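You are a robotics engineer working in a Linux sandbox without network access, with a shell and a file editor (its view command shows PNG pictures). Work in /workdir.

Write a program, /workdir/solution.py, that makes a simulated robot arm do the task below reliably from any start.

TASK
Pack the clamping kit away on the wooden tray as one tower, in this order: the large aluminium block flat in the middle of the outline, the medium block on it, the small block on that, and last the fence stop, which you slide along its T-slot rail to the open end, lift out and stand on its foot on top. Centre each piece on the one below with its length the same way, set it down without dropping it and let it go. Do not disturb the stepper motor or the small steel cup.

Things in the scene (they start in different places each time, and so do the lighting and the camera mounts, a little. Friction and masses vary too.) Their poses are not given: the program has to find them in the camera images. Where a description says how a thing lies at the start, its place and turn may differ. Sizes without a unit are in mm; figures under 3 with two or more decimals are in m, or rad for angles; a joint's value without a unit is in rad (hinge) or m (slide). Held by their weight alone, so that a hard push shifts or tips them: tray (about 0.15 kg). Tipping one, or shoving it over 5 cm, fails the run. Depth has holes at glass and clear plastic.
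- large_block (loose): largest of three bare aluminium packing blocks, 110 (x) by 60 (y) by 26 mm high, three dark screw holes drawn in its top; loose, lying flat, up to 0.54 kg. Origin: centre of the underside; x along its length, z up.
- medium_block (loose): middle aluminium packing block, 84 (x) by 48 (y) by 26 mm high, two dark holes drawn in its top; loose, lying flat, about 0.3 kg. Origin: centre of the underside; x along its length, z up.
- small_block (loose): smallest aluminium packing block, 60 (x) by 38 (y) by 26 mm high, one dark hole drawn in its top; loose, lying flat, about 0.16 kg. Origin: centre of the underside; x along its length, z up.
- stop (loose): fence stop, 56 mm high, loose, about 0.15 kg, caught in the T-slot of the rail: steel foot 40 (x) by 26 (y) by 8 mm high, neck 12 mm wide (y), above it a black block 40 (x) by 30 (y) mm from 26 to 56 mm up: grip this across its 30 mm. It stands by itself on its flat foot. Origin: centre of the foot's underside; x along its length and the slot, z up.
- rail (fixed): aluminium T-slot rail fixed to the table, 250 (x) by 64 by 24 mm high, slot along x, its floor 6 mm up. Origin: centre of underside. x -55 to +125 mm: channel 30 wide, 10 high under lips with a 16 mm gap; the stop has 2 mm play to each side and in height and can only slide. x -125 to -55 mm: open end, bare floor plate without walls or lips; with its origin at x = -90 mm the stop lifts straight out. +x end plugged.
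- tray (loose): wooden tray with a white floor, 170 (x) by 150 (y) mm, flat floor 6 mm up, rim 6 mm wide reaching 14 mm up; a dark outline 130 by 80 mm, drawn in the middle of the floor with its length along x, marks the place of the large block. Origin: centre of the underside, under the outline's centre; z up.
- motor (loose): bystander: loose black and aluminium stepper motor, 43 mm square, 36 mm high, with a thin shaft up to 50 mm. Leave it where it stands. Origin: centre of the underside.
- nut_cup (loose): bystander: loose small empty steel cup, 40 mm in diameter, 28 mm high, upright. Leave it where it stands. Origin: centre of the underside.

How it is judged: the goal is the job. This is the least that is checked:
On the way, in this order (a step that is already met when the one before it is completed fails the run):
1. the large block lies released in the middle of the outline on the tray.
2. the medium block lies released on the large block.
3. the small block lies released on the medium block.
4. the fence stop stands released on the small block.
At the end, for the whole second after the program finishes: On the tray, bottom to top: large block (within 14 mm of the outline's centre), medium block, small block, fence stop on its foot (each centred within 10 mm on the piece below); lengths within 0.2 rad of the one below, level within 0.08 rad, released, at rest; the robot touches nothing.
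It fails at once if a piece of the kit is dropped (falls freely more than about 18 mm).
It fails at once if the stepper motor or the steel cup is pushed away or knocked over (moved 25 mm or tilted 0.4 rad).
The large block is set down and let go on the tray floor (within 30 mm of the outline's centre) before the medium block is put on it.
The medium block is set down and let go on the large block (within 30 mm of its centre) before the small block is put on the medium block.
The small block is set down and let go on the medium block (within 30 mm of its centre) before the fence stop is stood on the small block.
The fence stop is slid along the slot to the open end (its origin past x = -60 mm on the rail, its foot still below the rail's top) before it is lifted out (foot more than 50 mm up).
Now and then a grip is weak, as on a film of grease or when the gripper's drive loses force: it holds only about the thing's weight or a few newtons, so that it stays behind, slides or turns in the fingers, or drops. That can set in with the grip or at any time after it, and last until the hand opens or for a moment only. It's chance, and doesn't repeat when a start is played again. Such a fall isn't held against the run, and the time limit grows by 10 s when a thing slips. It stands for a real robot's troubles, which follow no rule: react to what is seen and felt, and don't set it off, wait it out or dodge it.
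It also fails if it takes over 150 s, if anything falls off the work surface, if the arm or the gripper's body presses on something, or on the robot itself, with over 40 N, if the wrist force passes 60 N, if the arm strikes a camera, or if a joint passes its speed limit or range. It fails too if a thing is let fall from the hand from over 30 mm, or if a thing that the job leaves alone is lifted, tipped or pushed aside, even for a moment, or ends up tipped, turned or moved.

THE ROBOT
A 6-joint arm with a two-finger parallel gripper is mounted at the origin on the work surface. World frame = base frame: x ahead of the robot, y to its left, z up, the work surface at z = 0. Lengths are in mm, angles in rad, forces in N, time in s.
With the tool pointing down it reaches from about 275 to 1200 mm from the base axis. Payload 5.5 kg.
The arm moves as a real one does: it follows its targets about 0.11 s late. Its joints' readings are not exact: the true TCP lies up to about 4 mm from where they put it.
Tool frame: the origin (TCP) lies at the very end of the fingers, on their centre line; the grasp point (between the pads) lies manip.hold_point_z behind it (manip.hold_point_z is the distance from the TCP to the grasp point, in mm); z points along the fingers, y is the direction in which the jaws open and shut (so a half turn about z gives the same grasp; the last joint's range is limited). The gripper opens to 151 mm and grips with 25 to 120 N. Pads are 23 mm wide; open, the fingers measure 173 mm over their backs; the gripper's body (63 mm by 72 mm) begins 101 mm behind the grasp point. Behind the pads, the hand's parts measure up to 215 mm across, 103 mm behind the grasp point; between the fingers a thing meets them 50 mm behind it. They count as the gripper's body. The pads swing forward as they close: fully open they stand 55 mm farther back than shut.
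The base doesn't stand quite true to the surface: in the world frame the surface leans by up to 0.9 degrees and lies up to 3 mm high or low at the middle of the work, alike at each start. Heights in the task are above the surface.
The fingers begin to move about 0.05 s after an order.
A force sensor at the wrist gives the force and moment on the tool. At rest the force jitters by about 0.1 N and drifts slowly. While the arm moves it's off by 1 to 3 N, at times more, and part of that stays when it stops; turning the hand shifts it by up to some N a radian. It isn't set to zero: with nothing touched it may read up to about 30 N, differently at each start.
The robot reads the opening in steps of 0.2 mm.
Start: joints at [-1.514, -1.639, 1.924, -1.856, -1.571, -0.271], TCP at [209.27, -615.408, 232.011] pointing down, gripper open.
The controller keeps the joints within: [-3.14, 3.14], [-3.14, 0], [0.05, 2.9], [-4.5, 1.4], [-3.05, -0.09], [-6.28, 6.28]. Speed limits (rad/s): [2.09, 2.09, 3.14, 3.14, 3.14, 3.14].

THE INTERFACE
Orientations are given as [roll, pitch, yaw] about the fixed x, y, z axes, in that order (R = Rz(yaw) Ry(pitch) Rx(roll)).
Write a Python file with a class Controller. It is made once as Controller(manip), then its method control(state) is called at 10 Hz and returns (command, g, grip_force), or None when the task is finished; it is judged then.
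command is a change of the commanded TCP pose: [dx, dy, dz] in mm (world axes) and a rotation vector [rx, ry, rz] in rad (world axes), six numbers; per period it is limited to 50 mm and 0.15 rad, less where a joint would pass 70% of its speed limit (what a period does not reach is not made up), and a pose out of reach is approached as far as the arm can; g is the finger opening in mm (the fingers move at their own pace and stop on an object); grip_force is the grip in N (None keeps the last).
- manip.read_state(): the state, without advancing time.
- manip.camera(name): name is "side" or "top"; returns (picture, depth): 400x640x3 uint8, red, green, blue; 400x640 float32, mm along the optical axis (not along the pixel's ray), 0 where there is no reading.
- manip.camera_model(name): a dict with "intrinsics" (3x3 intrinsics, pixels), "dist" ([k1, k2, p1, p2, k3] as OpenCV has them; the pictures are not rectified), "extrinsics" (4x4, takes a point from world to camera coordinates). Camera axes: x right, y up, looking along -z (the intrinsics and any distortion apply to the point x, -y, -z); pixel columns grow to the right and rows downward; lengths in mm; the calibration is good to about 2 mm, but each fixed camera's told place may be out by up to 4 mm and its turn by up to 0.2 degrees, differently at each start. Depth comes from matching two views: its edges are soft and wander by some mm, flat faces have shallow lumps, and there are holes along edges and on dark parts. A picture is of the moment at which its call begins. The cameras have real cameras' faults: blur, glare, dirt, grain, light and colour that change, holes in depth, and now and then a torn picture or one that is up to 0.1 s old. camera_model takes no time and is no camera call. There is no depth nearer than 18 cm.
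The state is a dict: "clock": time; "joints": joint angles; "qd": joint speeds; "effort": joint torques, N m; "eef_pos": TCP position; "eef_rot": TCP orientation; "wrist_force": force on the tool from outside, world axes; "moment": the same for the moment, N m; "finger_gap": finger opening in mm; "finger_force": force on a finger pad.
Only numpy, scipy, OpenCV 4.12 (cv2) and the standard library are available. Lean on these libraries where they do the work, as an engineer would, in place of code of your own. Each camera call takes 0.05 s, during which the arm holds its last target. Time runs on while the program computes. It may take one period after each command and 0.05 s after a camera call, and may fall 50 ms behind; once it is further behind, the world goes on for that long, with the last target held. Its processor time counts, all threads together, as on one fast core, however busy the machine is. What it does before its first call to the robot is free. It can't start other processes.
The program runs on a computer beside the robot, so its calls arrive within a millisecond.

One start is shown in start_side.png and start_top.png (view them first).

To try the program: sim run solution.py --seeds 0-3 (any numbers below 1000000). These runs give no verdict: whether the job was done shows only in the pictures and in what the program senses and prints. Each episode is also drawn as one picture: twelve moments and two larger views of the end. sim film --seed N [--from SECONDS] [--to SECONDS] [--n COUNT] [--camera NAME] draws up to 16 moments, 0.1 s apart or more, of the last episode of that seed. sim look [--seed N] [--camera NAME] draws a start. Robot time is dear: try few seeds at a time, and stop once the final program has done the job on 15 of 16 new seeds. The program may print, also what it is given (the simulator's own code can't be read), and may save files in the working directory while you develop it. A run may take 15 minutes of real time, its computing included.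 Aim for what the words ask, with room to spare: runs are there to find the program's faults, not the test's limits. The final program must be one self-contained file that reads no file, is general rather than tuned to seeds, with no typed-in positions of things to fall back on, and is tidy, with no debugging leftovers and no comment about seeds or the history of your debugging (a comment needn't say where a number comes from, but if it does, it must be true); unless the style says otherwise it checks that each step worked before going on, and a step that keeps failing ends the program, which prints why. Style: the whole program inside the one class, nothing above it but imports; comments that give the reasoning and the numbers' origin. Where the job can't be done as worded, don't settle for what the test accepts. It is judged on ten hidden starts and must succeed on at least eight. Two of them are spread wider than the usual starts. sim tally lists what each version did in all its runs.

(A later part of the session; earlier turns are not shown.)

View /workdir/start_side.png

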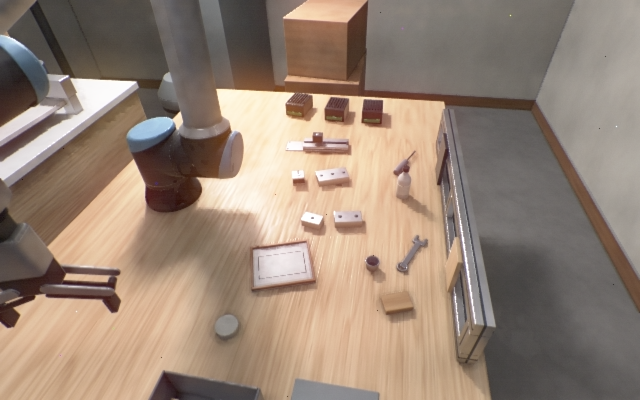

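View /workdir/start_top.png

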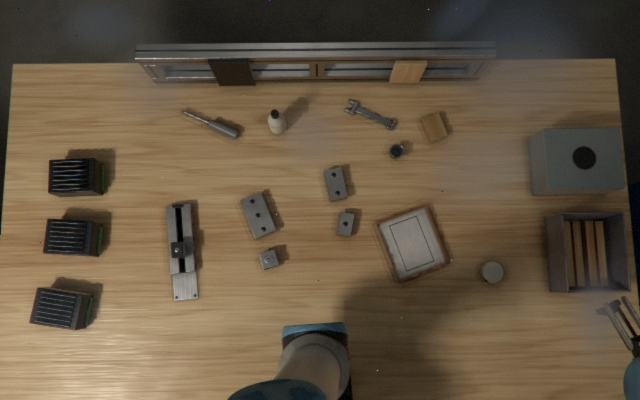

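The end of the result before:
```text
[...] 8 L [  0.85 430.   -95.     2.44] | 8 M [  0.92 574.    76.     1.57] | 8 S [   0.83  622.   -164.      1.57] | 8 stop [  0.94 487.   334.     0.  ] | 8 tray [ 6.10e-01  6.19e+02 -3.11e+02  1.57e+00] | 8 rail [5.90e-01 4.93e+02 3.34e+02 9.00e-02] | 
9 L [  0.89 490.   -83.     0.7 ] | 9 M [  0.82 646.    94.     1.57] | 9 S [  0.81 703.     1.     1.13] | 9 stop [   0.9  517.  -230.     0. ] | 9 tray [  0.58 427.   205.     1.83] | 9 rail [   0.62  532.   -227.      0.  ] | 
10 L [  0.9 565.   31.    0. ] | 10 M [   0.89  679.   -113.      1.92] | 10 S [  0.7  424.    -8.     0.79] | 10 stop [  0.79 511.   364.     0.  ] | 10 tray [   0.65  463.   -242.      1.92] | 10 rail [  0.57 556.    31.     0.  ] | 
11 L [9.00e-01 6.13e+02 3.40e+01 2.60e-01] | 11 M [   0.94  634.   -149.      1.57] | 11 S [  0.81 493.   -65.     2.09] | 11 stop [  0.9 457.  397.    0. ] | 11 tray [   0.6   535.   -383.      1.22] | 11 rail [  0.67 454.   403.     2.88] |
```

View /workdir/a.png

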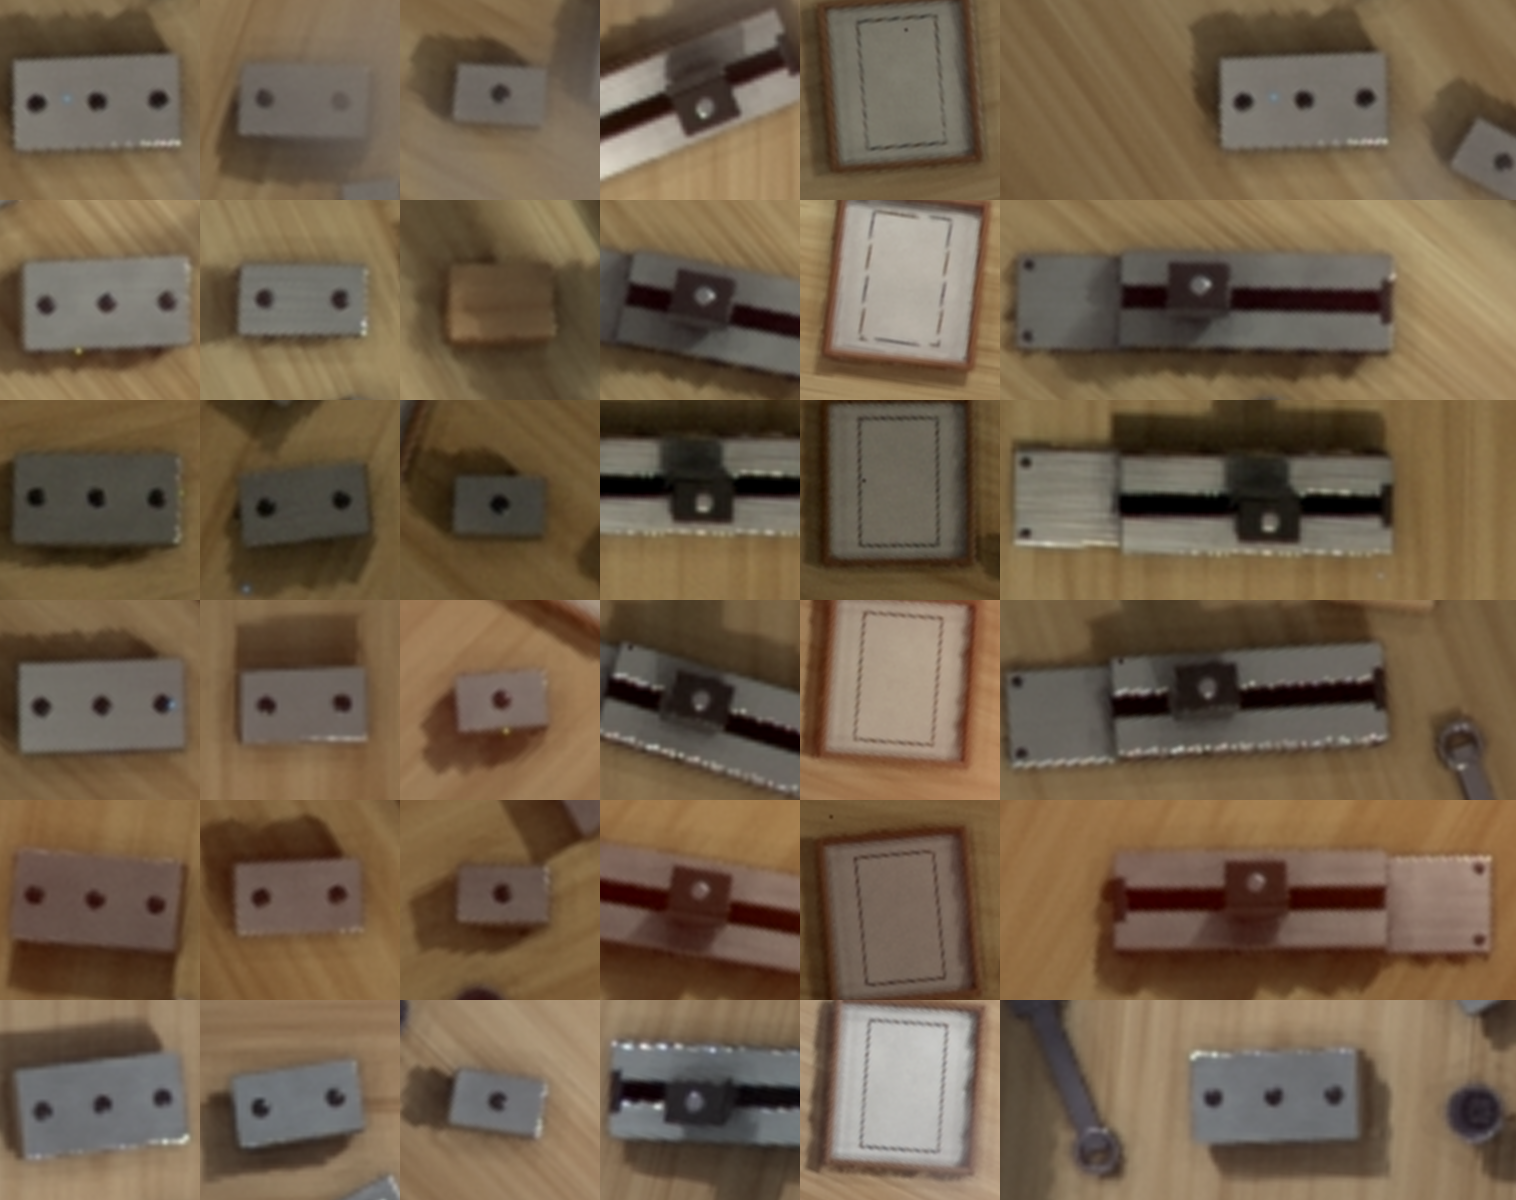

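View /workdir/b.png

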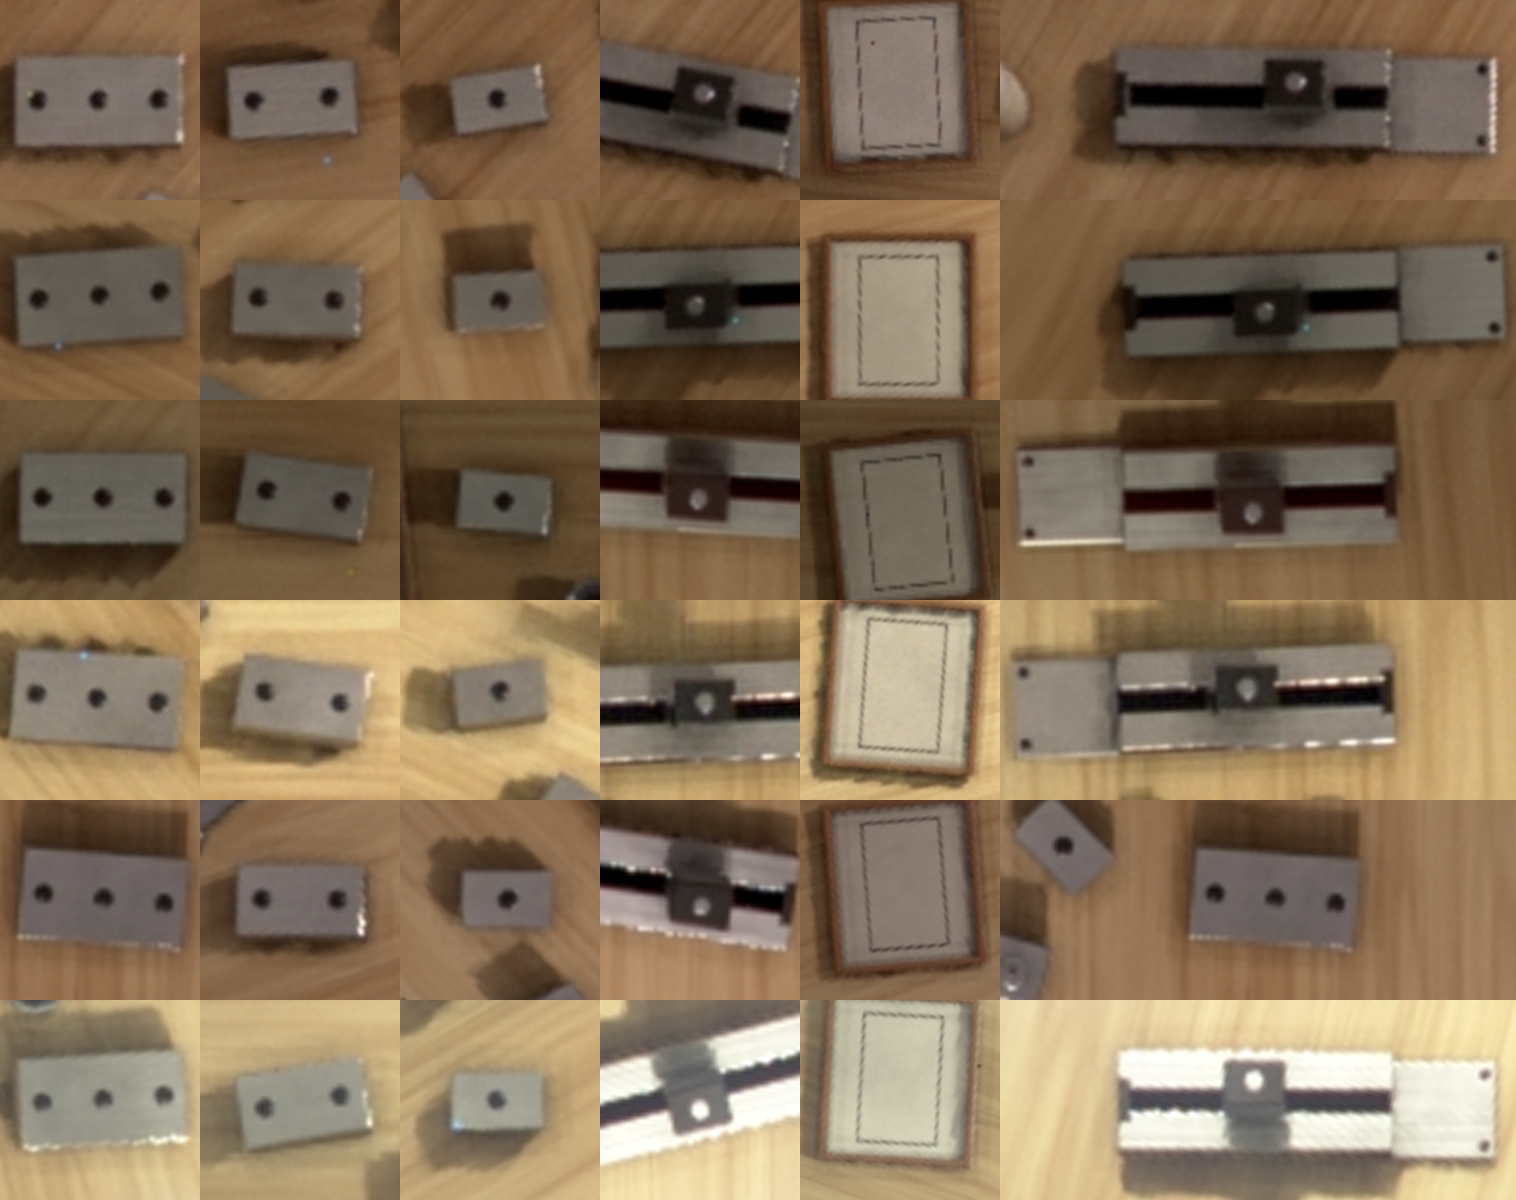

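```bash
cd /workdir; cat > solution.py <<'E'
import cv2
import numpy as np
from scipy.spatial import cKDTree
from scipy.spatial.transform import Rotation


class Controller:
    """Stacks the clamping kit on the tray: look, move one piece, look again.

    Every decision is taken from the latest look, so a piece that stayed behind, slid or fell is
    simply the next piece that is not yet in its place. Depth finds things, the colour picture
    fixes their pose, and the wrist force ends every move that meets something.

    Poses are 4x4 matrices in the scene frame: the base frame laid onto the work surface as the top
    camera sees it. Units are mm, rad, N and s. The motion routines are generators that yield once
    per control period.
    """

    class Fault(Exception):
        """A step did not work."""

    # Sizes are from the task; the stop's box is that of its black block, down to the foot.
    KIT = ("large block", "medium block", "small block", "fence stop")
    STOP = KIT[3]
    SIZE = dict(zip(KIT, np.array([[110., 60, 26], [84, 48, 26], [60, 38, 26], [40, 30, 56]])))
    HOLES = dict(zip(KIT, ((-40, 0, 40), (-25, 25), (0,))))  # along x, measured in the pictures
    FLOOR = 6.0       # height of the tray's floor and of the slot's floor
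    RAIL_EXIT = -92.0  # the 40 mm foot is clear of the lips (-55) and still on the plate (-125)

    PERIOD = 0.1
    LINK = 80.0       # finger link: fits the fingertip heights felt at six openings to 0.5 mm
    GRIP = 40.0       # ample for 0.54 kg
    CREEP = 5.0       # mm/s; contact measured about 50 N/mm, and it takes a period to react
    CRUISE = 150.0    # fingertip height for empty moves, raised where something taller stands
    GOOD = 4.0        # a piece farther off centre is set down again (the task allows 10 mm)
    FAIR = 7.0        # accepted when time or tries run short
    TRIES = 5         # per piece
    TIME_LIMIT = 150.0

    def __init__(self, manip):
        self.manip = manip
        self.state = None
        self.job = self._job()
        self.opening = 151.0
        self.scene = None            # scene frame -> base frame
        self.sent = self.goal = None  # TCP target as last sent, and as wanted next (base frame)
        # Where the arm must go, less where the camera sees a thing. Its spread in x and y follows
        # from the stated errors: camera 4 mm, 0.2 degrees over 1.4 m, arm 4 mm.
        self.bias = np.zeros(3)
        self.bias_cov = np.eye(2) * 4.0 ** 2
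        self.poses = {}
        self.held = None

        model = manip.camera_model("top")
        self.K = np.array(model["intrinsics"], float)
        self.extrinsics = np.array(model["extrinsics"], float)
        self.undistort = cv2.initUndistortRectifyMap(
            self.K, np.array(model["dist"], float), None, self.K, (640, 400), cv2.CV_32FC1)
        u, v = np.meshgrid(np.arange(640.), np.arange(400.))
        self.rays = np.dstack([(u - self.K[0, 2]) / self.K[0, 0],
                               (self.K[1, 2] - v) / self.K[1, 1], -np.ones_like(u)])
        self.marks = {name: self._marks(name) for name in self.KIT + ("tray", "rail")}

    def control(self, state):
        self.state = state
        if self.sent is None:
            self.sent = self.goal = self._measured()
        try:
            next(self.job)
        except StopIteration:
            return None
        except self.Fault as fault:
            print(f"Giving up at {state['clock']:.0f} s: {fault}")
            return None
        shift = self.goal[:3, 3] - self.sent[:3, 3]
        turn = Rotation.from_matrix(self.goal[:3, :3] @ self.sent[:3, :3].T).as_rotvec()
        self.sent = self.goal
        return [*shift, *turn], self.opening, self.GRIP

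    # ------------------------------------------------------------------ the job

    def _job(self):
        yield from self._find_everything()
        yield from self._feel_height()
        tries = dict.fromkeys(self.KIT, 0)
        while True:
            name = next((n for n in self.KIT if not self._in_place(n, tries[n])), None)
            if name is None:
                print("The kit is stacked on the tray.")
                return
            if tries[name] == self.TRIES:
                raise self.Fault(f"the {name} is not in its place after {self.TRIES} tries")
            if self.state["clock"] > self.TIME_LIMIT - 8:
                raise self.Fault(f"no time is left to put the {name} in its place")
            tries[name] += 1
            picked, sensitivity = self.poses[name], None
            try:
                sensitivity = yield from self._transfer(name)
            except self.Fault as fault:
                print(f"{name}: {fault}; looking again")
                yield from self._let_go()
            expected = self.poses[name]
            yield from self._park()
            yield from self._survey(name, picked)
            if sensitivity is not None:
                self._learn_bias(sensitivity, (expected - self.poses[name])[:2, 3])

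    def _target(self, name):
        """Where a piece belongs: on the one below as it was last seen."""
        level = self.KIT.index(name)
        if level == 0:
            return self.poses["tray"] @ self._pose(z=self.FLOOR)
        below = self.KIT[level - 1]
        return self.poses[below] @ self._pose(z=self.SIZE[below][2])

    def _in_place(self, name, tries):
        error = np.linalg.inv(self._target(name)) @ self.poses[name]
        # A second go takes some 15 s, and so does each piece still to come (the stop nearer 25 s).
        to_come = 3 - self.KIT.index(name)
        hurried = self.state["clock"] > self.TIME_LIMIT - 30 - 20 * to_come
        lenient = hurried or tries > 2 or self._covered(name)
        return (np.hypot(*error[:2, 3]) < (self.FAIR if lenient else self.GOOD)
                and abs(error[1, 0]) < (0.15 if lenient else 0.1)
                and abs(error[2, 3]) < 3 and error[2, 2] > 0.999)

    def _learn_bias(self, sensitivity, miss):
        """Kalman update of the camera-to-arm offset from how far a piece landed off its aim."""
        # 1.5 mm covers the picture fit and the offset's change from one place to another.
        spread = sensitivity @ self.bias_cov @ sensitivity.T + np.eye(2) * 1.5 ** 2
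        if miss @ np.linalg.solve(spread, miss) > 12:
            return  # too large for a calibration error: the piece slid
        gain = self.bias_cov @ sensitivity.T @ np.linalg.inv(spread)
        self.bias[:2] += gain @ miss
        self.bias_cov = (np.eye(2) - gain @ sensitivity) @ self.bias_cov + np.eye(2) * 0.7 ** 2

    # ------------------------------------------------------------------ handling

    def _feel_height(self):
        """The camera's heights can be 5 mm and more off the arm's: touch the large block's top."""
        top = self.poses[self.KIT[0]] @ self._pose(z=self.SIZE[self.KIT[0]][2]) @ self._down()
        top = self._nearest_half_turn(top, self._hand())
        self.opening = 0.0
        yield from self._travel(self._raised(top, 13))
        yield from self._settle()
        if not (yield from self._descend(26, self.CREEP)):
            raise self.Fault("the large block is not at the height where the camera sees it")
        self.bias[2] += self._hand()[2, 3] - top[2, 3]
        yield from self._move(self._raised(top, 15), 100, guard=None)

    def _transfer(self, name):
        """Takes a piece to its target. Returns how the landing place depends on the bias."""
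        start, target = self.poses[name], self._target(name)
        grasp, width, margin = self._plan_grasp(name)
        pick = start @ grasp
        yield from self._grip(name, pick, width, margin)
        self.held = (name, width)
        if name == self.STOP and self._on_rail(start):
            yield from self._slide_out(start)
        lifted = self._hand() @ np.linalg.inv(grasp)

        # Every piece looks the same after a half turn; take the end that turns the wrist less.
        target = max((target, target @ self._pose(yaw=np.pi)),
                     key=lambda t: np.trace((t @ grasp)[:3, :3].T @ pick[:3, :3]))
        place = target @ grasp
        via, height = self._plan_carry(name, lifted, target)
        hand = self._hand()
        over = self._raised(place, height - target[2, 3])
        yield from self._move(self._raised(hand, max(over[2, 3] - hand[2, 3], 12)), 150)
        yield from self._move(over, 280, via)
        yield from self._set_down(place)
        self.poses[name] = target
        yield from self._let_go()

        # Across the jaws the grip centres the piece, so only the error at the target counts;
        # along the pads the piece also keeps the offset with which it was picked up.
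        if start[2, 2] < 0.999:
            return None
        return np.eye(2) - np.outer(place[:2, 0], pick[:2, 0])

    def _grip(self, name, pick, width, margin):
        self.opening = width + 2 * margin
        # The open pads stand farther back than they will on the piece, so this clears its top.
        yield from self._travel(pick @ self._pose(z=-40))
        yield from self._settle()
        yield from self._move(pick, 60 if margin >= 10 else 20, guard=8)
        yield from self._settle()
        if name == self.STOP:
            yield from self._close_yielding(width)
        self.opening = width - 12
        for _ in range(15):
            gap = self.state["finger_gap"]
            yield
            if gap < width + 8 and abs(gap - self.state["finger_gap"]) < 0.3:
                break
        yield
        if abs(self.state["finger_gap"] - width) > 3:
            raise self.Fault(f"the fingers closed to {self.state['finger_gap']:.0f} mm, "
                             f"not {width:.0f} mm")

    def _close_yielding(self, width):
        """The rail lets the stop give way by only 2 mm, so the hand gives way as it closes."""
        rest = self._force()
        for _ in range(60):
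            hand = self._wanted()
            push = (self._force() - rest) @ hand[:3, 1]
            if abs(push) > 3:
                self._aim(hand @ self._pose(y=0.6 * np.sign(push)))
            elif self.opening > width:
                self.opening -= 1.5
            else:
                return
            yield

    def _slide_out(self, stop):
        """Slides the held stop to the open end, yielding to the slot, and starts to lift it."""
        rail = self.poses["rail"]
        distance = max((np.linalg.inv(rail) @ stop)[0, 3] - self.RAIL_EXIT, 0)
        yield from self._move(self._raised(self._wanted(), 1), 10)  # half the play in height
        yield from self._settle()
        rest, speed = self._force(), 0.0
        for _ in range(150):
            push = rail[:3, :3].T @ (self._force() - rest)
            if np.linalg.norm(push) > 30 or distance < 0.1:
                break
            # Up to 3 N is the sensor's error in motion. 0.01 mm/N undoes half of a 50 N/mm contact
            # per period, which is about the most that stays calm with the arm's lag.
            give = 0.01 * (push - np.clip(push, -3, 3))
            speed = min(speed + 15, 50 if np.linalg.norm(push) < 10 else 10)
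            give[0] = -min(speed * self.PERIOD, distance)
            distance += give[0]
            self._aim(self._pose(*(rail[:3, :3] @ give)) @ self._wanted())
            yield from self._tick()
        if distance >= 0.1:
            raise self.Fault("it jammed in the slot")
        yield from self._settle()
        # Had the stop slid in the fingers, it would meet the lips within these first millimetres.
        yield from self._move(self._raised(self._wanted(), 4), 8, guard=6)
        yield from self._move(self._raised(self._wanted(), 24), 60, guard=10)

    def _set_down(self, place):
        yield from self._move(self._raised(place, 14), 80)
        yield from self._settle()
        # A piece that slid down in the fingers lands early, so the force is watched all the way.
        if not (yield from self._descend(9, 2.5 * self.CREEP)):
            # Ends 6 mm below the aim: a weak grip gives way without a clear rise in force.
            yield from self._descend(11, self.CREEP)

    def _let_go(self):
        """Opens the hand and backs it off, after setting down whatever it still holds."""
        if self.held and self._holding():
            yield from self._descend(self._hand()[2, 3], 2.5 * self.CREEP)
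        gap = self.held[1] if self.held else self.state["finger_gap"]
        if self.held and not self._holding():
            gap = self.opening - 14
        self.held = None
        # A slow start lets a piece that sits on one edge settle between the pads.
        for extra in (1, 3, 8, 14, 14):
            self.opening = min(gap + extra, 151)
            yield
        yield from self._move(self._wanted() @ self._pose(z=-45), 150, guard=None)

    def _park(self):
        """Beside the base, on the nearer side, the arm hides nothing from the top camera."""
        hand = self._wanted()
        side = 1 if hand[1, 3] > 0 else -1
        yaw = np.arctan2(hand[1, 0], hand[0, 0])
        yield from self._travel(self._pose(110, 440 * side, 200, yaw) @ self._down())
        yield from self._settle()

    # ------------------------------------------------------------------ planning

    def _plan_grasp(self, name):
        """The grasp with most room for the fingers: hand in the piece's frame, width, margin."""
        pose, size = self.poses[name], self.SIZE[name]
        obstacles = self._obstacles(name)
        obstacles = obstacles[np.linalg.norm(obstacles[:, :2] - pose[:2, 3], axis=1) < 250]
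        axes, up = np.eye(3), np.argmax(abs(pose[2, :3]))
        is_stop = name == self.STOP
        if up == 2:
            # Fingertips 8 mm above a block's underside, or at the lower edge of the stop's block.
            tip, approach = np.array([0, 0, 29 if is_stop else 8]), -axes[2]
            options = [(1, 0)] if is_stop else [(j, s) for j in (1, 0) for s in (0, -8, 8)]
        else:
            # It lies on its side: the hand leans 45 degrees one way to pick it up and the other way
            # to set it down. At 13 mm the leaning pad's corner stays 5 mm above the surface.
            skyward = axes[up] * np.sign(pose[2, up])
            tip = skyward * max(13 - size[up] / 2, -8) + [0, 0, 37 if is_stop else 13]
            approach, options = -(skyward + axes[2]) / np.sqrt(2), [(1 - up, 0)]

        plans = []
        for jaw, shift in options:
            width = size[jaw]
            grasp = np.eye(4)
            grasp[:3, :3] = np.column_stack([np.cross(axes[jaw], approach), axes[jaw], approach])
            grasp[:3, 3] = tip + shift * grasp[:3, 0] + self._swing(width) * approach
            points = self._apply(np.linalg.inv(pose @ grasp), obstacles)
            for margin in (13, 11, 9, 7, 5):
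                room = min(margin, self._finger_room(points, width, margin) + 2)
                # Across the width and in the middle is the steadiest hold; leave it only for room.
                plans.append((min(room, 11) + 0.01 * margin - 2 * (jaw == 0) - abs(shift) / 5,
                              grasp, width, margin))
        _, grasp, width, margin = max(plans, key=lambda plan: plan[0])
        hand = self._nearest_half_turn(pose @ grasp, self._wanted())
        return np.linalg.inv(pose) @ hand, width, margin

    def _finger_room(self, points, width, margin):
        """Sideways distance from the hand to those points (tool frame) that it comes down past."""
        half, room = width / 2 + margin, 50.0
        # Distance behind the fingertips, half width and half span of the pads, links and body.
        for back, x, y in ((-2, 11.5, half + 11), (30, 20, half + 25), (85, 36, 108)):
            near = abs(points[points[:, 2] < -self._swing(width) - back, :2]) - [x, y]
            if len(near):
                outside = np.linalg.norm(np.maximum(near, 0), axis=1)
                room = min(room, (outside + np.minimum(near.max(axis=1), 0)).min())
        return room

    def _plan_carry(self, name, start, target):
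        """A way to the target that passes over as little as it can, and the height for it."""
        a, b = start[:2, 3], target[:2, 3]
        if np.linalg.norm(b - a) < 25 and start[2, 2] > 0.999:
            return None, max(start[2, 3], target[2, 3]) + 14
        obstacles = self._obstacles(name)
        obstacles = obstacles[np.linalg.norm(obstacles[:, :2] - b, axis=1) > 120]  # not the tray
        tree = cKDTree(obstacles[:, :2])
        reach = np.hypot(*self.SIZE[name][:2]) / 2 + 20
        across = np.array([a[1] - b[1], b[0] - a[0]]) / max(np.linalg.norm(b - a), 1)
        ways = []
        for along in (0.1, 0.5, 0.9):
            for aside in range(-400, 401, 50):
                via = a + along * (b - a) + aside * across
                path = self._curve(a, via, b, np.linspace(0, 1, 40)[:, None])
                if np.linalg.norm(path, axis=1).min() < min(320, np.linalg.norm(a) - 1):
                    continue  # too near the inner limit of the arm's reach
                overlap = np.maximum(reach - tree.query(path[1:])[0], 0)
                cost = np.linalg.norm(np.diff(path, axis=0), axis=1) @ (1 + overlap / 4)
                ways.append((cost, via, path))
        _, via, path = min(ways, key=lambda way: way[0])
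        under = cKDTree(path).query(obstacles[:, :2])[0] < reach + 15
        # Depth misses about 15 mm of the motor's shaft and the cup's wall; 15 mm more is clearance.
        height = max(obstacles[under, 2].max(initial=0) + 30, target[2, 3] + 18, start[2, 3] + 12)
        return via, height + (25 if start[2, 2] < 0.999 else 0)  # room to turn it upright

    def _obstacles(self, name):
        """Points of everything that stands on the surface, other than the named piece."""
        # The surface's lumps in depth stay under 7 mm; edges smear over about 3 pixels.
        raised = (self.points[..., 2] > 8) & (self.points[..., 2] < 250)
        raised &= ~self._silhouette(name, self.poses[name], 3)
        # Depth all but misses the tray's thin rim.
        corners = np.array([[85, 75, 14], [-85, 75, 14], [-85, -75, 14], [85, -75, 14]], float)
        rim = np.linspace(corners, np.roll(corners, 1, axis=0), 40).reshape(-1, 3)
        return np.vstack([self.points[raised], self._apply(self.poses["tray"], rim)])

    def _on_rail(self, pose):
        x, y, z = (np.linalg.inv(self.poses["rail"]) @ pose)[:3, 3]
        return abs(x) < 115 and abs(y) < 10 and abs(z - self.FLOOR) < 8 and pose[2, 2] > 0.999

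    def _covered(self, name):
        """Whether another piece lies on this one."""
        size, inverse = self.SIZE[name], np.linalg.inv(self.poses[name])
        for other in self.KIT:
            centre = self._apply(inverse @ self.poses[other], self.SIZE[other] * [0, 0, 0.5])
            if centre[2] > size[2] and (abs(centre[:2]) < size[:2] / 2 + 15).all():
                return True
        return False

    def _swing(self, opening):
        """How far the fingertips stand behind the TCP at an opening."""
        return self.LINK - np.sqrt(self.LINK ** 2 - (opening / 2) ** 2)

    # ------------------------------------------------------------------ motion

    def _travel(self, goal):
        """Moves the empty hand over everything in its way, then down to the goal."""
        hand = self._wanted()
        a, b = hand[:2, 3], goal[:2, 3]
        if np.linalg.norm(b - a) < 20:
            yield from self._move(goal, 150)
            return
        # Bow outwards where the straight line would come near the inner limit of reach (275 mm).
        middle = (a + b) / 2
        via = middle * (2 * max(400 / np.linalg.norm(middle), 1) - 1)
        path = self._curve(a, via, b, np.linspace(0, 1, 40)[:, None])
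        tall = self.points[(self.fixed > 60) & (self.fixed < 250) & (self.points[..., 0] > 300)]
        under = cKDTree(path).query(tall[:, :2], distance_upper_bound=90)[0] < 90
        tops = [(self.poses[n][2, 3] + self.SIZE[n][2]) for n in self.KIT]
        height = max(100, max(tops) + 35, tall[under, 2].max(initial=0) + 35)
        if hand[2, 3] < height:
            yield from self._move(self._raised(hand, height - hand[2, 3]), 300)
        yield from self._move(self._raised(goal, max(height - goal[2, 3], 0)), 480, via)
        if goal[2, 3] < height:
            yield from self._move(goal, 250)

    def _move(self, goal, speed, via=None, guard=18):
        """An eased move of the given peak speed, broken off if the force changes by `guard`."""
        start, rest = self._wanted(), self._force()
        a, b = start[:3, 3], goal[:3, 3]
        via = (a + b) / 2 if via is None else np.append(via, (a[2] + b[2]) / 2)
        turn = Rotation.from_matrix(goal[:3, :3] @ start[:3, :3].T).as_rotvec()
        path = self._curve(a, via, b, np.linspace(0, 1, 30)[:, None])
        run = np.append(0, np.cumsum(np.linalg.norm(np.diff(path, axis=0), axis=1) + 1e-9))
        # The easing peaks at 1.5 times its mean speed and at 6 d/T^2 of acceleration; turning is
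        # kept to 1.2 rad/s and acceleration to 2 m/s^2.
        duration = max(1.5 * run[-1] / speed, 1.5 * np.linalg.norm(turn) / 1.2,
                       np.sqrt(6 * run[-1] / 2000))
        for t in np.linspace(0, 1, int(duration / self.PERIOD) + 2)[1:]:
            share = t * t * (3 - 2 * t)
            pose = np.eye(4)
            pose[:3, :3] = Rotation.from_rotvec(turn * share).as_matrix() @ start[:3, :3]
            pose[:3, 3] = [np.interp(share * run[-1], run, column) for column in path.T]
            self._aim(pose)
            yield from self._tick()
            if guard and np.linalg.norm(self._force() - rest) > guard:
                self.goal = self._measured()
                yield
                raise self.Fault("the hand met something on its way")

    def _descend(self, distance, speed):
        """Goes down until something bears on the hand; returns whether it did."""
        rest = self._force()[2]
        bottom = self._wanted()[2, 3] - distance
        while self._wanted()[2, 3] > bottom + 0.01:
            step = min(speed * self.PERIOD, self._wanted()[2, 3] - bottom)
            self._aim(self._raised(self._wanted(), -step))
            yield
            if self._force()[2] - rest > 2.5:
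                # Take back the lag, then see whether the force stays: the sensor errs in motion.
                self._aim(self._raised(self._wanted(), self._hand()[2, 3] - self._wanted()[2, 3]))
                yield
                yield
                if self._force()[2] - rest > 1.5:
                    return True
                speed = self.CREEP
        return False

    def _settle(self):
        """Waits for the arm to arrive, and makes up what the controller's limits cut from a move."""
        for _ in range(3):
            for _ in range(10):
                yield from self._tick()
                if abs(self.state["qd"]).max() < 0.012:
                    break
            goal, actual = self._wanted(), self._measured()
            if abs(actual - self.goal)[:3, 3].max() < 1.5 and \
                    abs(actual - self.goal)[:3, :3].max() < 0.01:
                return
            self.sent = self.goal = actual
            yield from self._move(goal, 100)
        raise self.Fault("the arm does not reach its target")

    def _tick(self):
        """One control period, watching the piece in the hand."""
        yield
        if self.held and not self._holding():
            raise self.Fault("it slipped out of the fingers")

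    def _holding(self):
        return self.state["finger_gap"] > self.held[1] - 4

    def _force(self):
        return np.array(self.state["wrist_force"], float)

    def _measured(self):
        pose = self._pose(*self.state["eef_pos"])
        pose[:3, :3] = Rotation.from_euler("xyz", self.state["eef_rot"]).as_matrix()
        return pose

    def _hand(self):
        return np.linalg.inv(self.scene @ self._pose(*self.bias)) @ self._measured()

    def _wanted(self):
        return np.linalg.inv(self.scene @ self._pose(*self.bias)) @ self.goal

    def _aim(self, pose):
        self.goal = self.scene @ self._pose(*self.bias) @ pose

    def _nearest_half_turn(self, hand, reference):
        """Of a grasp's two equal forms the nearer one, unless the last joint is winding up."""
        def cost(option):
            relative = option[:3, :3] @ reference[:3, :3].T
            turn = np.arctan2(relative[1, 0] - relative[0, 1], relative[0, 0] + relative[1, 1])
            # The last joint turns against the hand's yaw.
            return abs(turn) + 3 * max(abs(self.state["joints"][5] - turn) - 2.2, 0)
        return min((hand, hand @ self._pose(yaw=np.pi)), key=cost)

    # ------------------------------------------------------------------ looking

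    def _look(self):
        """The median of five pictures, which removes grain and a torn one."""
        pictures, depths = zip(*(self.manip.camera("top") for _ in range(5)))
        picture = np.sort(pictures, axis=0)[2].astype(np.float32)
        # In logarithms a mark's contrast does not depend on how brightly it is lit.
        self.picture = cv2.remap(np.log(picture + 12), *self.undistort, cv2.INTER_LINEAR)
        depths = np.sort(depths, axis=0)
        holes = (depths == 0).sum(axis=0)
        depth = np.take_along_axis(depths, np.minimum((holes + 5) // 2, 4)[None], axis=0)[0]
        valid = (depth > 0).astype(np.float32)
        # A narrow blur takes off the noise; a wide one counts only where it has a hole to fill.
        total, weight = (cv2.GaussianBlur(image, (0, 0), 0.8)
                         + 1e-3 * cv2.GaussianBlur(image, (0, 0), 3) for image in (depth, valid))
        depth = np.where(weight > 1e-6, total / np.maximum(weight, 1e-6), 3000).astype(np.float32)
        depth = cv2.remap(depth, *self.undistort, cv2.INTER_NEAREST)
        points = self._apply(np.linalg.inv(self.extrinsics), self.rays * depth[..., None])
        if self.scene is None:
            self.scene = self._fit_surface(points)
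        self.points = self._apply(np.linalg.inv(self.scene), points)
        self.heights = self.points[..., 2].astype(np.float32)

    def _fit_surface(self, points):
        points = points[::2, ::2].reshape(-1, 3)
        points = points[(abs(points - [550, 0, 0]) < [300, 550, 25]).all(axis=1)]
        if len(points) < 1000:
            raise self.Fault("the camera does not see the work surface")
        design = np.column_stack([points[:, :2], np.ones(len(points))])
        keep = np.ones(len(points), bool)
        for band in (10, 5, 3, 3, 3):
            plane = np.linalg.lstsq(design[keep], points[keep, 2], rcond=None)[0]
            keep = abs(points[:, 2] - design @ plane) < band
        scene = self._pose(z=plane[2])
        scene[:3, :3] = Rotation.from_rotvec([plane[1], -plane[0], 0]).as_matrix()
        return scene

    def _find_everything(self):
        for attempt in range(3):
            self._look()
            self.poses = {}
            try:
                for name in ("rail", "tray") + self.KIT[:3]:
                    self.poses[name] = self._find(name)
                self.poses[self.STOP] = self._find_stop_on_rail()
                if self.poses[self.STOP] is None:
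                    raise self.Fault("the fence stop is not to be seen on the rail")
                break
            except self.Fault:
                if attempt == 2:
                    raise
            yield
        # The scene without the kit, against which a piece that gets lost will stand out.
        self.fixed = self.heights.copy()
        for name in self.KIT:
            self.fixed[self._silhouette(name, self.poses[name], 4)] = 24 * (name == self.STOP)
        yield

    def _find(self, name):
        """Matches a thing's shape to the height map; its marks decide among the best matches."""
        cell = 4.0
        length, width, top = {"rail": (250, 64, 24), "tray": (170, 150, 7), **self.SIZE}[name]
        x, y = np.meshgrid(np.arange(160, 960, cell), np.arange(-700, 700, cell))
        grid = np.dstack([x, y, np.full_like(x, top)])
        heights = np.clip(self._sample(self.heights, grid), -5, top + 14)
        span = np.arange(-1, 1.001, 1 / np.ceil(np.hypot(length, width) / 2 / cell + 3))
        u, v = np.meshgrid(*[span * cell * (len(span) // 2)] * 2)
        best, best_yaw = np.full(x.shape, np.inf), np.zeros(x.shape)
        for yaw in np.radians(np.arange(0, 360 if name == "rail" else 180, 6)):
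            p, q = u * np.cos(yaw) + v * np.sin(yaw), v * np.cos(yaw) - u * np.sin(yaw)
            outside = np.maximum(abs(p) - length / 2, abs(q) - width / 2)
            shape = np.full(u.shape, float(top))
            if name == "rail":
                shape[abs(q) < 8] = 14  # as deep as the soft depth sees the slot
                shape[p < -55] = self.FLOOR
            shape = cv2.GaussianBlur(shape * (outside < 0), (0, 0), 0.8)
            weight = (outside < 12) / (outside < 12).sum()
            error = (cv2.filter2D(heights ** 2, -1, weight) + (weight * shape ** 2).sum()
                     - 2 * cv2.filter2D(heights, -1, weight * shape))
            best_yaw[error < best] = yaw
            best = np.minimum(best, error)
        for other, pose in self.poses.items():
            half = {"rail": (125, 32), "tray": (85, 75)}.get(other) or self.SIZE[other][:2] / 2
            best[(abs(self._apply(np.linalg.inv(pose), grid)[..., :2]) < half).all(axis=2)] = np.inf

        found = []
        for _ in range(4):
            i = np.unravel_index(np.argmin(best), best.shape)
            misfit = np.sqrt(max(best[i], 0)) / top
            for turn in (0, np.pi / 2) if name == "tray" else (0,):  # the tray is nearly square
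                pose, score, mark = self._fit(name, self._pose(x[i], y[i], 0, best_yaw[i] + turn),
                                              14 if name == "tray" else 9)
                if misfit < 0.55 and mark > 0.04:
                    found.append((score - 2 * misfit, pose))
            best[np.hypot(x - x[i], y - y[i]) < 40] = np.inf
        if not found:
            raise self.Fault(f"the {name} is not to be seen")
        return max(found, key=lambda item: item[0])[1]

    def _find_stop_on_rail(self):
        rail = self.poses["rail"]
        options = [rail @ self._pose(x, 0, self.FLOOR) for x in range(-110, 110, 3)]
        pose = min(options, key=lambda option: abs(self._top_error(self.STOP, option)).mean())
        pose = self._fit(self.STOP, pose, 9, 0)[0]
        return pose if self._stands_there(self.STOP, pose) and self._on_rail(pose) else None

    def _survey(self, handled, picked):
        """Brings the poses up to date, the piece just handled first."""
        for attempt in range(3):
            self._look()
            tray, _, mark = self._fit("tray", self.poses["tray"], 6)
            shift = tray @ np.linalg.inv(self.poses["tray"])
            if mark > 0.04 and np.linalg.norm((tray - self.poses["tray"])[:3, 3]) > 2.5:
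                for name in self.KIT:
                    if name != handled and np.hypot(*(self.poses[name] - tray)[:2, 3]) < 60:
                        self.poses[name] = shift @ self.poses[name]
                self.poses["tray"] = tray
            try:
                self.poses[handled] = self._locate(handled, picked)
                for name in reversed(self.KIT):
                    if name != handled and not self._covered(name):
                        self.poses[name] = self._locate(name)
                break
            except self.Fault:
                if attempt == 2:
                    raise
            yield
        yield

    def _locate(self, name, *other_places):
        for guess in (self.poses[name], *other_places):
            if guess[2, 2] > 0.999:
                caught = name == self.STOP and self._on_rail(guess) and \
                    (np.linalg.inv(self.poses["rail"]) @ guess)[0, 3] > -70
                pose, _, mark = self._fit(name, guess, 12, 0 if caught else 0.2)
                if mark > 0.04 and self._stands_there(name, pose):
                    return pose
        return self._search(name)

    def _search(self, name):
        """Finds a piece that fell or was left behind, as what stands out from the known scene."""
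        support = self.fixed.copy()
        for other in self.KIT:
            if other != name:
                mask = self._silhouette(other, self.poses[other], 2)
                support[mask] = np.maximum(support[mask], self._corners(other, self.poses[other])[:, 2].max())
        fresh = (self.heights - np.maximum(support, 0) > 12) & (self.heights < 160) & (self.fixed > -10)
        fresh = cv2.morphologyEx(fresh.astype(np.uint8), cv2.MORPH_OPEN, np.ones((4, 4), np.uint8))
        count, labels = cv2.connectedComponents(fresh)
        found = []
        for label in range(1, count):
            if 60 < (labels == label).sum() < 2500:
                found += self._readings(name, labels == label, support)
        if not found:
            raise self.Fault(f"the {name} is nowhere to be seen")
        return min(found, key=lambda item: item[0])[1]

    def _readings(self, name, blob, support):
        return []

    def _top_error(self, name, pose):
        """Measured less expected height over a piece's top, away from its soft edges."""
        size = self.SIZE[name]
        x, y = np.meshgrid(*(np.linspace(-1, 1, 7) * (side / 2 - 9) for side in size[:2]))
        points = self._apply(pose, np.dstack([x, y, np.full_like(x, size[2])]))
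        return self._sample(self.heights, points) - points[..., 2]

    def _stands_there(self, name, pose):
        return np.percentile(abs(self._top_error(name, pose)), 80) < (12 if name == self.STOP else 7)

    def _marks(self, name):
        """What a thing shows from above, as groups of eight pairs of points in its own frame.

        Returns the points and, per group, a weight and whether it is a mark (first point darker
        than the second) or an edge (any difference in colour).
        """
        groups = []

        def line(a, b, z, weight, offsets=(-2.5, 2.5), mark=False):  # 2.5 mm is about one pixel
            along = np.linspace([*a, z], [*b, z], 17)[1::2]
            normal = np.cross(along[1] - along[0], [0, 0, 1])
            normal /= np.linalg.norm(normal)
            groups.append(([along + offset * normal for offset in offsets], weight, mark))

        def rectangle(x, y, z, weight, *style):
            corners = [(x, y), (0, y), (-x, y), (-x, 0), (-x, -y), (0, -y), (x, -y), (x, 0)]
            for i in range(8):
                line(corners[i - 1], corners[i], z, weight, *style)

        def spot(x, y, z, weight, dark, light):
            angles = np.arange(8) * np.pi / 4
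            ring = np.column_stack([np.cos(angles), np.sin(angles), np.zeros(8)])
            groups.append(([[x, y, z] + radius * ring for radius in (dark, light)], weight, True))

        if name == "tray":
            for side in (-4, 4):
                rectangle(65, 40, self.FLOOR, 1, (0, side), True)
            rectangle(79, 69, 14, 1.5, (2.5, -2.5))
        elif name == "rail":
            for side in (-1, 1):
                for x in range(-55, 120, 35):
                    line((x, 8 * side), (x + 35, 8 * side), 24, 1, (2.5 * side, -2.5 * side), True)
                    line((x, 32 * side), (x + 35, 32 * side), 24, 0.5)
                line((-125, 32 * side), (-60, 32 * side), self.FLOOR, 0.5)
                line((-125, 0), (-125, 32 * side), self.FLOOR, 1)
                line((125, 12 * side), (125, 32 * side), 24, 1)
            line((-55, 8), (-55, -8), 24, 1)
        else:
            length, width, height = self.SIZE[name]
            rectangle(length / 2, width / 2, height, 1)
            if name == self.STOP:
                spot(0, 0, height, 8, 9, 3)  # the bright screw head in its top
            for x in self.HOLES.get(name, ()):
                spot(x, 0, height, 8 / len(self.HOLES[name]), 3.5, 9)
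        points, weights, is_mark = map(np.array, zip(*groups))
        return points, weights / weights.sum(), is_mark

    def _fit(self, name, pose, reach, swing=0.15):
        """Shifts and turns a pose on the surface until the thing's marks lie on those in the picture.

        Returns the pose, its score and the median contrast of its marks.
        """
        points, weights, is_mark = self.marks[name]
        lever = np.linalg.norm(points[..., :2], axis=-1).max()
        for step in (2.0, 0.5):
            shifts = np.arange(-reach, reach + 0.01, step)
            turns = np.linspace(-swing, swing, 2 * int(np.ceil(swing * lever / step)) + 1)
            offsets = np.stack(np.meshgrid(shifts, shifts, [0]), axis=-1).reshape(-1, 1, 3)
            best = (-np.inf,)
            for turn in turns:
                turned = pose.copy()
                turned[:3, :3] = self._pose(yaw=turn)[:3, :3] @ pose[:3, :3]
                colours = self._sample(self.picture, self._apply(turned, points).reshape(-1, 3) + offsets)
                colours = colours.reshape(len(offsets), -1, 2, 8, 3).mean(axis=3)
                rise = colours[:, :, 1] - colours[:, :, 0]
                # An edge also counts by its change of hue, which shadows hardly have.
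                contrast = np.where(is_mark, rise.mean(axis=2),
                                    0.5 * abs(rise.mean(axis=2)) + 2 * rise.std(axis=2))
                # The root keeps one glint or deep shadow from outvoting the rest.
                scores = (np.sign(contrast) * np.sqrt(abs(contrast))) @ weights
                i = np.argmax(scores)
                if scores[i] > best[0]:
                    best = (scores[i], self._pose(*offsets[i, 0]) @ turned, np.median(contrast[i, is_mark]))
            score, pose, mark = best
            reach, swing = step, min(swing, step / lever)
        return pose, score, mark

    def _project(self, points):
        camera = self._apply(self.extrinsics @ self.scene, points)
        pixels = camera[..., :2] / camera[..., 2:] * [-self.K[0, 0], self.K[1, 1]] + self.K[:2, 2]
        return pixels.astype(np.float32)

    def _sample(self, image, points):
        return cv2.remap(image, self._project(points), None, cv2.INTER_LINEAR,
                         borderMode=cv2.BORDER_REPLICATE)

    def _silhouette(self, name, pose, grow):
        hull = cv2.convexHull(np.round(self._project(self._corners(name, pose))).astype(np.int32))
        mask = cv2.fillConvexPoly(np.zeros(self.heights.shape, np.uint8), hull, 1)
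        return cv2.dilate(mask, cv2.getStructuringElement(cv2.MORPH_ELLIPSE, (2 * grow + 1,) * 2)) > 0

    # ------------------------------------------------------------------ geometry

    def _corners(self, name, pose):
        unit = np.array([[x, y, z] for x in (-0.5, 0.5) for y in (-0.5, 0.5) for z in (0, 1)])
        return self._apply(pose, unit * self.SIZE[name])

    def _raised(self, pose, height):
        return self._pose(z=height) @ pose

    @staticmethod
    def _pose(x=0.0, y=0.0, z=0.0, yaw=0.0):
        c, s = np.cos(yaw), np.sin(yaw)
        return np.array([[c, -s, 0, x], [s, c, 0, y], [0, 0, 1, z], [0, 0, 0, 1]], float)

    @staticmethod
    def _down():
        return np.diag([1.0, -1, -1, 1])

    @staticmethod
    def _apply(pose, points):
        return points @ pose[:3, :3].T + pose[:3, 3]

    @staticmethod
    def _curve(a, via, b, t):
        """A quadratic Bezier curve from a to b, drawn towards via."""
        return (1 - t) ** 2 * a + 2 * t * (1 - t) * via + t ** 2 * b
E
cat > off.py <<'E'
import pickle,cv2,numpy as np,sys,time
from solution import Controller
cv2.setNumThreads(1)
class M:
    def __init__(s,d):s.d=d;s.i=0;s.f=[f for f in d['fr'] if f[0]=='top']
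    def camera_model(s,n):return s.d['mod'][n]
    def camera(s,n):s.i+=1;return s.f[s.i%len(s.f)][1:]
def tile(c,n,p,top):
    ext={'tray':100,'rail':140}.get(n,66);ey=100 if n=='tray' else 66
    if n=='fence stop':ext=ey=40
    k=ey/80
    u,v=np.meshgrid(np.arange(-ext,ext,k),np.linspace(-ey,ey,160))
    im=np.exp(c._sample(c.picture,c._apply(p,np.dstack([u,v,0*u+top]))))-12
    im=np.clip(im*200/np.percentile(im,98),0,255).astype('u1')[...,::-1].copy()
    L,W={'tray':(130,80),'rail':(250,64)}.get(n) or c.SIZE[n][:2]
    for a in(-1,1):
        for b in(-1,1):cv2.circle(im,(int((ext+a*L/2)/k),int((ey+b*W/2)/k)),2,(0,255,0),-1)
    cv2.circle(im,(int(ext/k),80),1,(0,0,255),-1)
    return im
if __name__=='__main__':
  rows=[]
  for s in range(12):
    d=pickle.load(open(f'data/s{s}.pkl','rb'));c=Controller(M(d));t=time.process_time()
    for _ in c._find_everything():pass
    print(s,'t %.2f'%(time.process_time()-t),end=' ');row=[]
    c.state=d['st'];c.goal=c._measured()
    for n,p in c.poses.items():
        _,sc,mk=c._fit(n,p,2,0.01)
        print(n[:5],'%.2f %.2f'%(sc,mk),end=' ')
        if n in c.KIT:
            g,w,m=c._plan_grasp(n);pts=c._apply(np.linalg.inv(p@g),c._obstacles(n))
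            print('h%.0f w%.0f m%d r%.0f'%(np.percentile(abs(c._top_error(n,p)),80),w,m,c._finger_room(pts,w,m)),end=' | ')
        row.append(tile(c,n,p,{'tray':6,'rail':24,'fence stop':56}.get(n,26)))
    print((np.linalg.inv(c.poses['rail'])@c.poses['fence stop'])[:2,3].round(1));rows.append(np.hstack(row))
  cv2.imwrite('a.png',np.vstack(rows))
E
OMP_NUM_THREADS=1 OPENBLAS_NUM_THREADS=1 python3 off.py
```

View /workdir/a.png

```text
0 t 9.41 rail 0.76 0.93 tray 0.51 0.19 large 0.80 0.92 h3 w60 m13 r46 | mediu 0.46 0.28 h2 w48 m13 r18 | small 0.62 0.55 h3 w38 m13 r49 | fence 0.70 0.67 h3 w30 m13 r50 | [55.2 -0.5]
1 t 9.21 rail 0.72 0.99 tray 0.47 0.14 large 0.72 0.67 h5 w60 m13 r10 | mediu 0.70 0.70 h2 w48 m13 r27 | small 0.69 0.62 h4 w38 m13 r31 | fence 0.73 0.79 h6 w30 m13 r50 | [-2.7 -0.2]
2 t 9.76 rail 0.83 1.25 tray 0.58 0.19 large 0.78 0.91 h3 w60 m13 r31 | mediu 0.77 0.92 h4 w48 m13 r19 | small 0.81 0.92 h3 w38 m13 r40 | fence 0.78 0.94 h5 w30 m13 r50 | [37.5 -0.5]
3 t 9.57 rail 0.77 0.97 tray 0.48 0.17 large 0.80 0.87 h4 w60 m13 r50 | mediu 0.75 0.77 h4 w48 m13 r50 | small 0.72 0.70 h2 w38 m13 r33 | fence 0.74 0.84 h5 w30 m13 r50 | [ 2.9 -0.6]
4 t 9.80 rail 0.76 1.03 tray 0.53 0.20 large 0.72 0.74 h3 w60 m13 r40 | mediu 0.77 0.78 h4 w48 m13 r50 | small 0.75 0.79 h4 w38 m13 r16 | fence 0.75 0.66 h4 w30 m13 r50 | [29.  -0.6]
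5 t 9.71 rail 0.72 1.02 tray 0.45 0.15 large 0.69 0.69 h3 w60 m13 r50 | mediu 0.73 0.73 h3 w48 m13 r19 | small 0.68 0.66 h4 w38 m13 r50 | fence 0.68 0.72 h4 w30 m13 r50 | [59.7 -0.7]
6 t 9.71 rail 0.82 1.22 tray 0.52 0.19 large 0.80 0.89 h3 w60 m13 r18 | mediu 0.86 0.93 h3 w48 m13 r31 | small 0.82 0.94 h3 w38 m13 r42 | fence 0.79 1.05 h3 w30 m13 r50 | [2.2 0.1]
7 t 9.84 rail 0.85 1.37 tray 0.34 0.13 large 0.79 0.91 h3 w60 m13 r50 | mediu 0.75 0.84 h4 w48 m13 r19 | small 0.77 0.86 h3 w38 m13 r39 | fence 0.78 0.91 h6 w30 m13 r50 | [25.4  0.3]
8 t 9.54 rail 0.82 1.09 tray 0.38 0.09 large 0.85 0.98 h3 w60 m13 r50 | mediu 0.78 0.84 h2 w48 m13 r50 | small 0.87 1.02 h2 w38 m13 r40 | fence 0.77 0.81 h2 w30 m13 r50 | [25.5  0.6]
9 t 9.37 rail 0.71 0.86 tray 0.50 0.20 large 0.73 0.77 h3 w60 m13 r50 | mediu 0.67 0.70 h5 w48 m13 r37 | small 0.65 0.65 h3 w38 m13 r23 | fence 0.70 0.75 h7 w30 m13 r50 | [23.5 -1. ]
10 t 9.50 rail 0.82 1.21 tray 0.48 0.18 large 0.75 0.78 h3 w60 m13 r14 | mediu 0.76 0.81 h4 w48 m13 r50 | small 0.76 0.88 h6 w38 m13 r19 | fence 0.72 0.76 h4 w30 m13 r50 | [55.5 -0.5]
11 t 9.39 rail 0.63 0.71 tray 0.46 0.18 large 0.59 0.49 h5 w60 m13 r20 | mediu 0.59 0.53 h3 w48 m13 r50 | small 0.61 0.53 h5 w38 m13 r34 | fence 0.57 0.63 h9 w30 m13 r50 | [36.  -0.3]
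```

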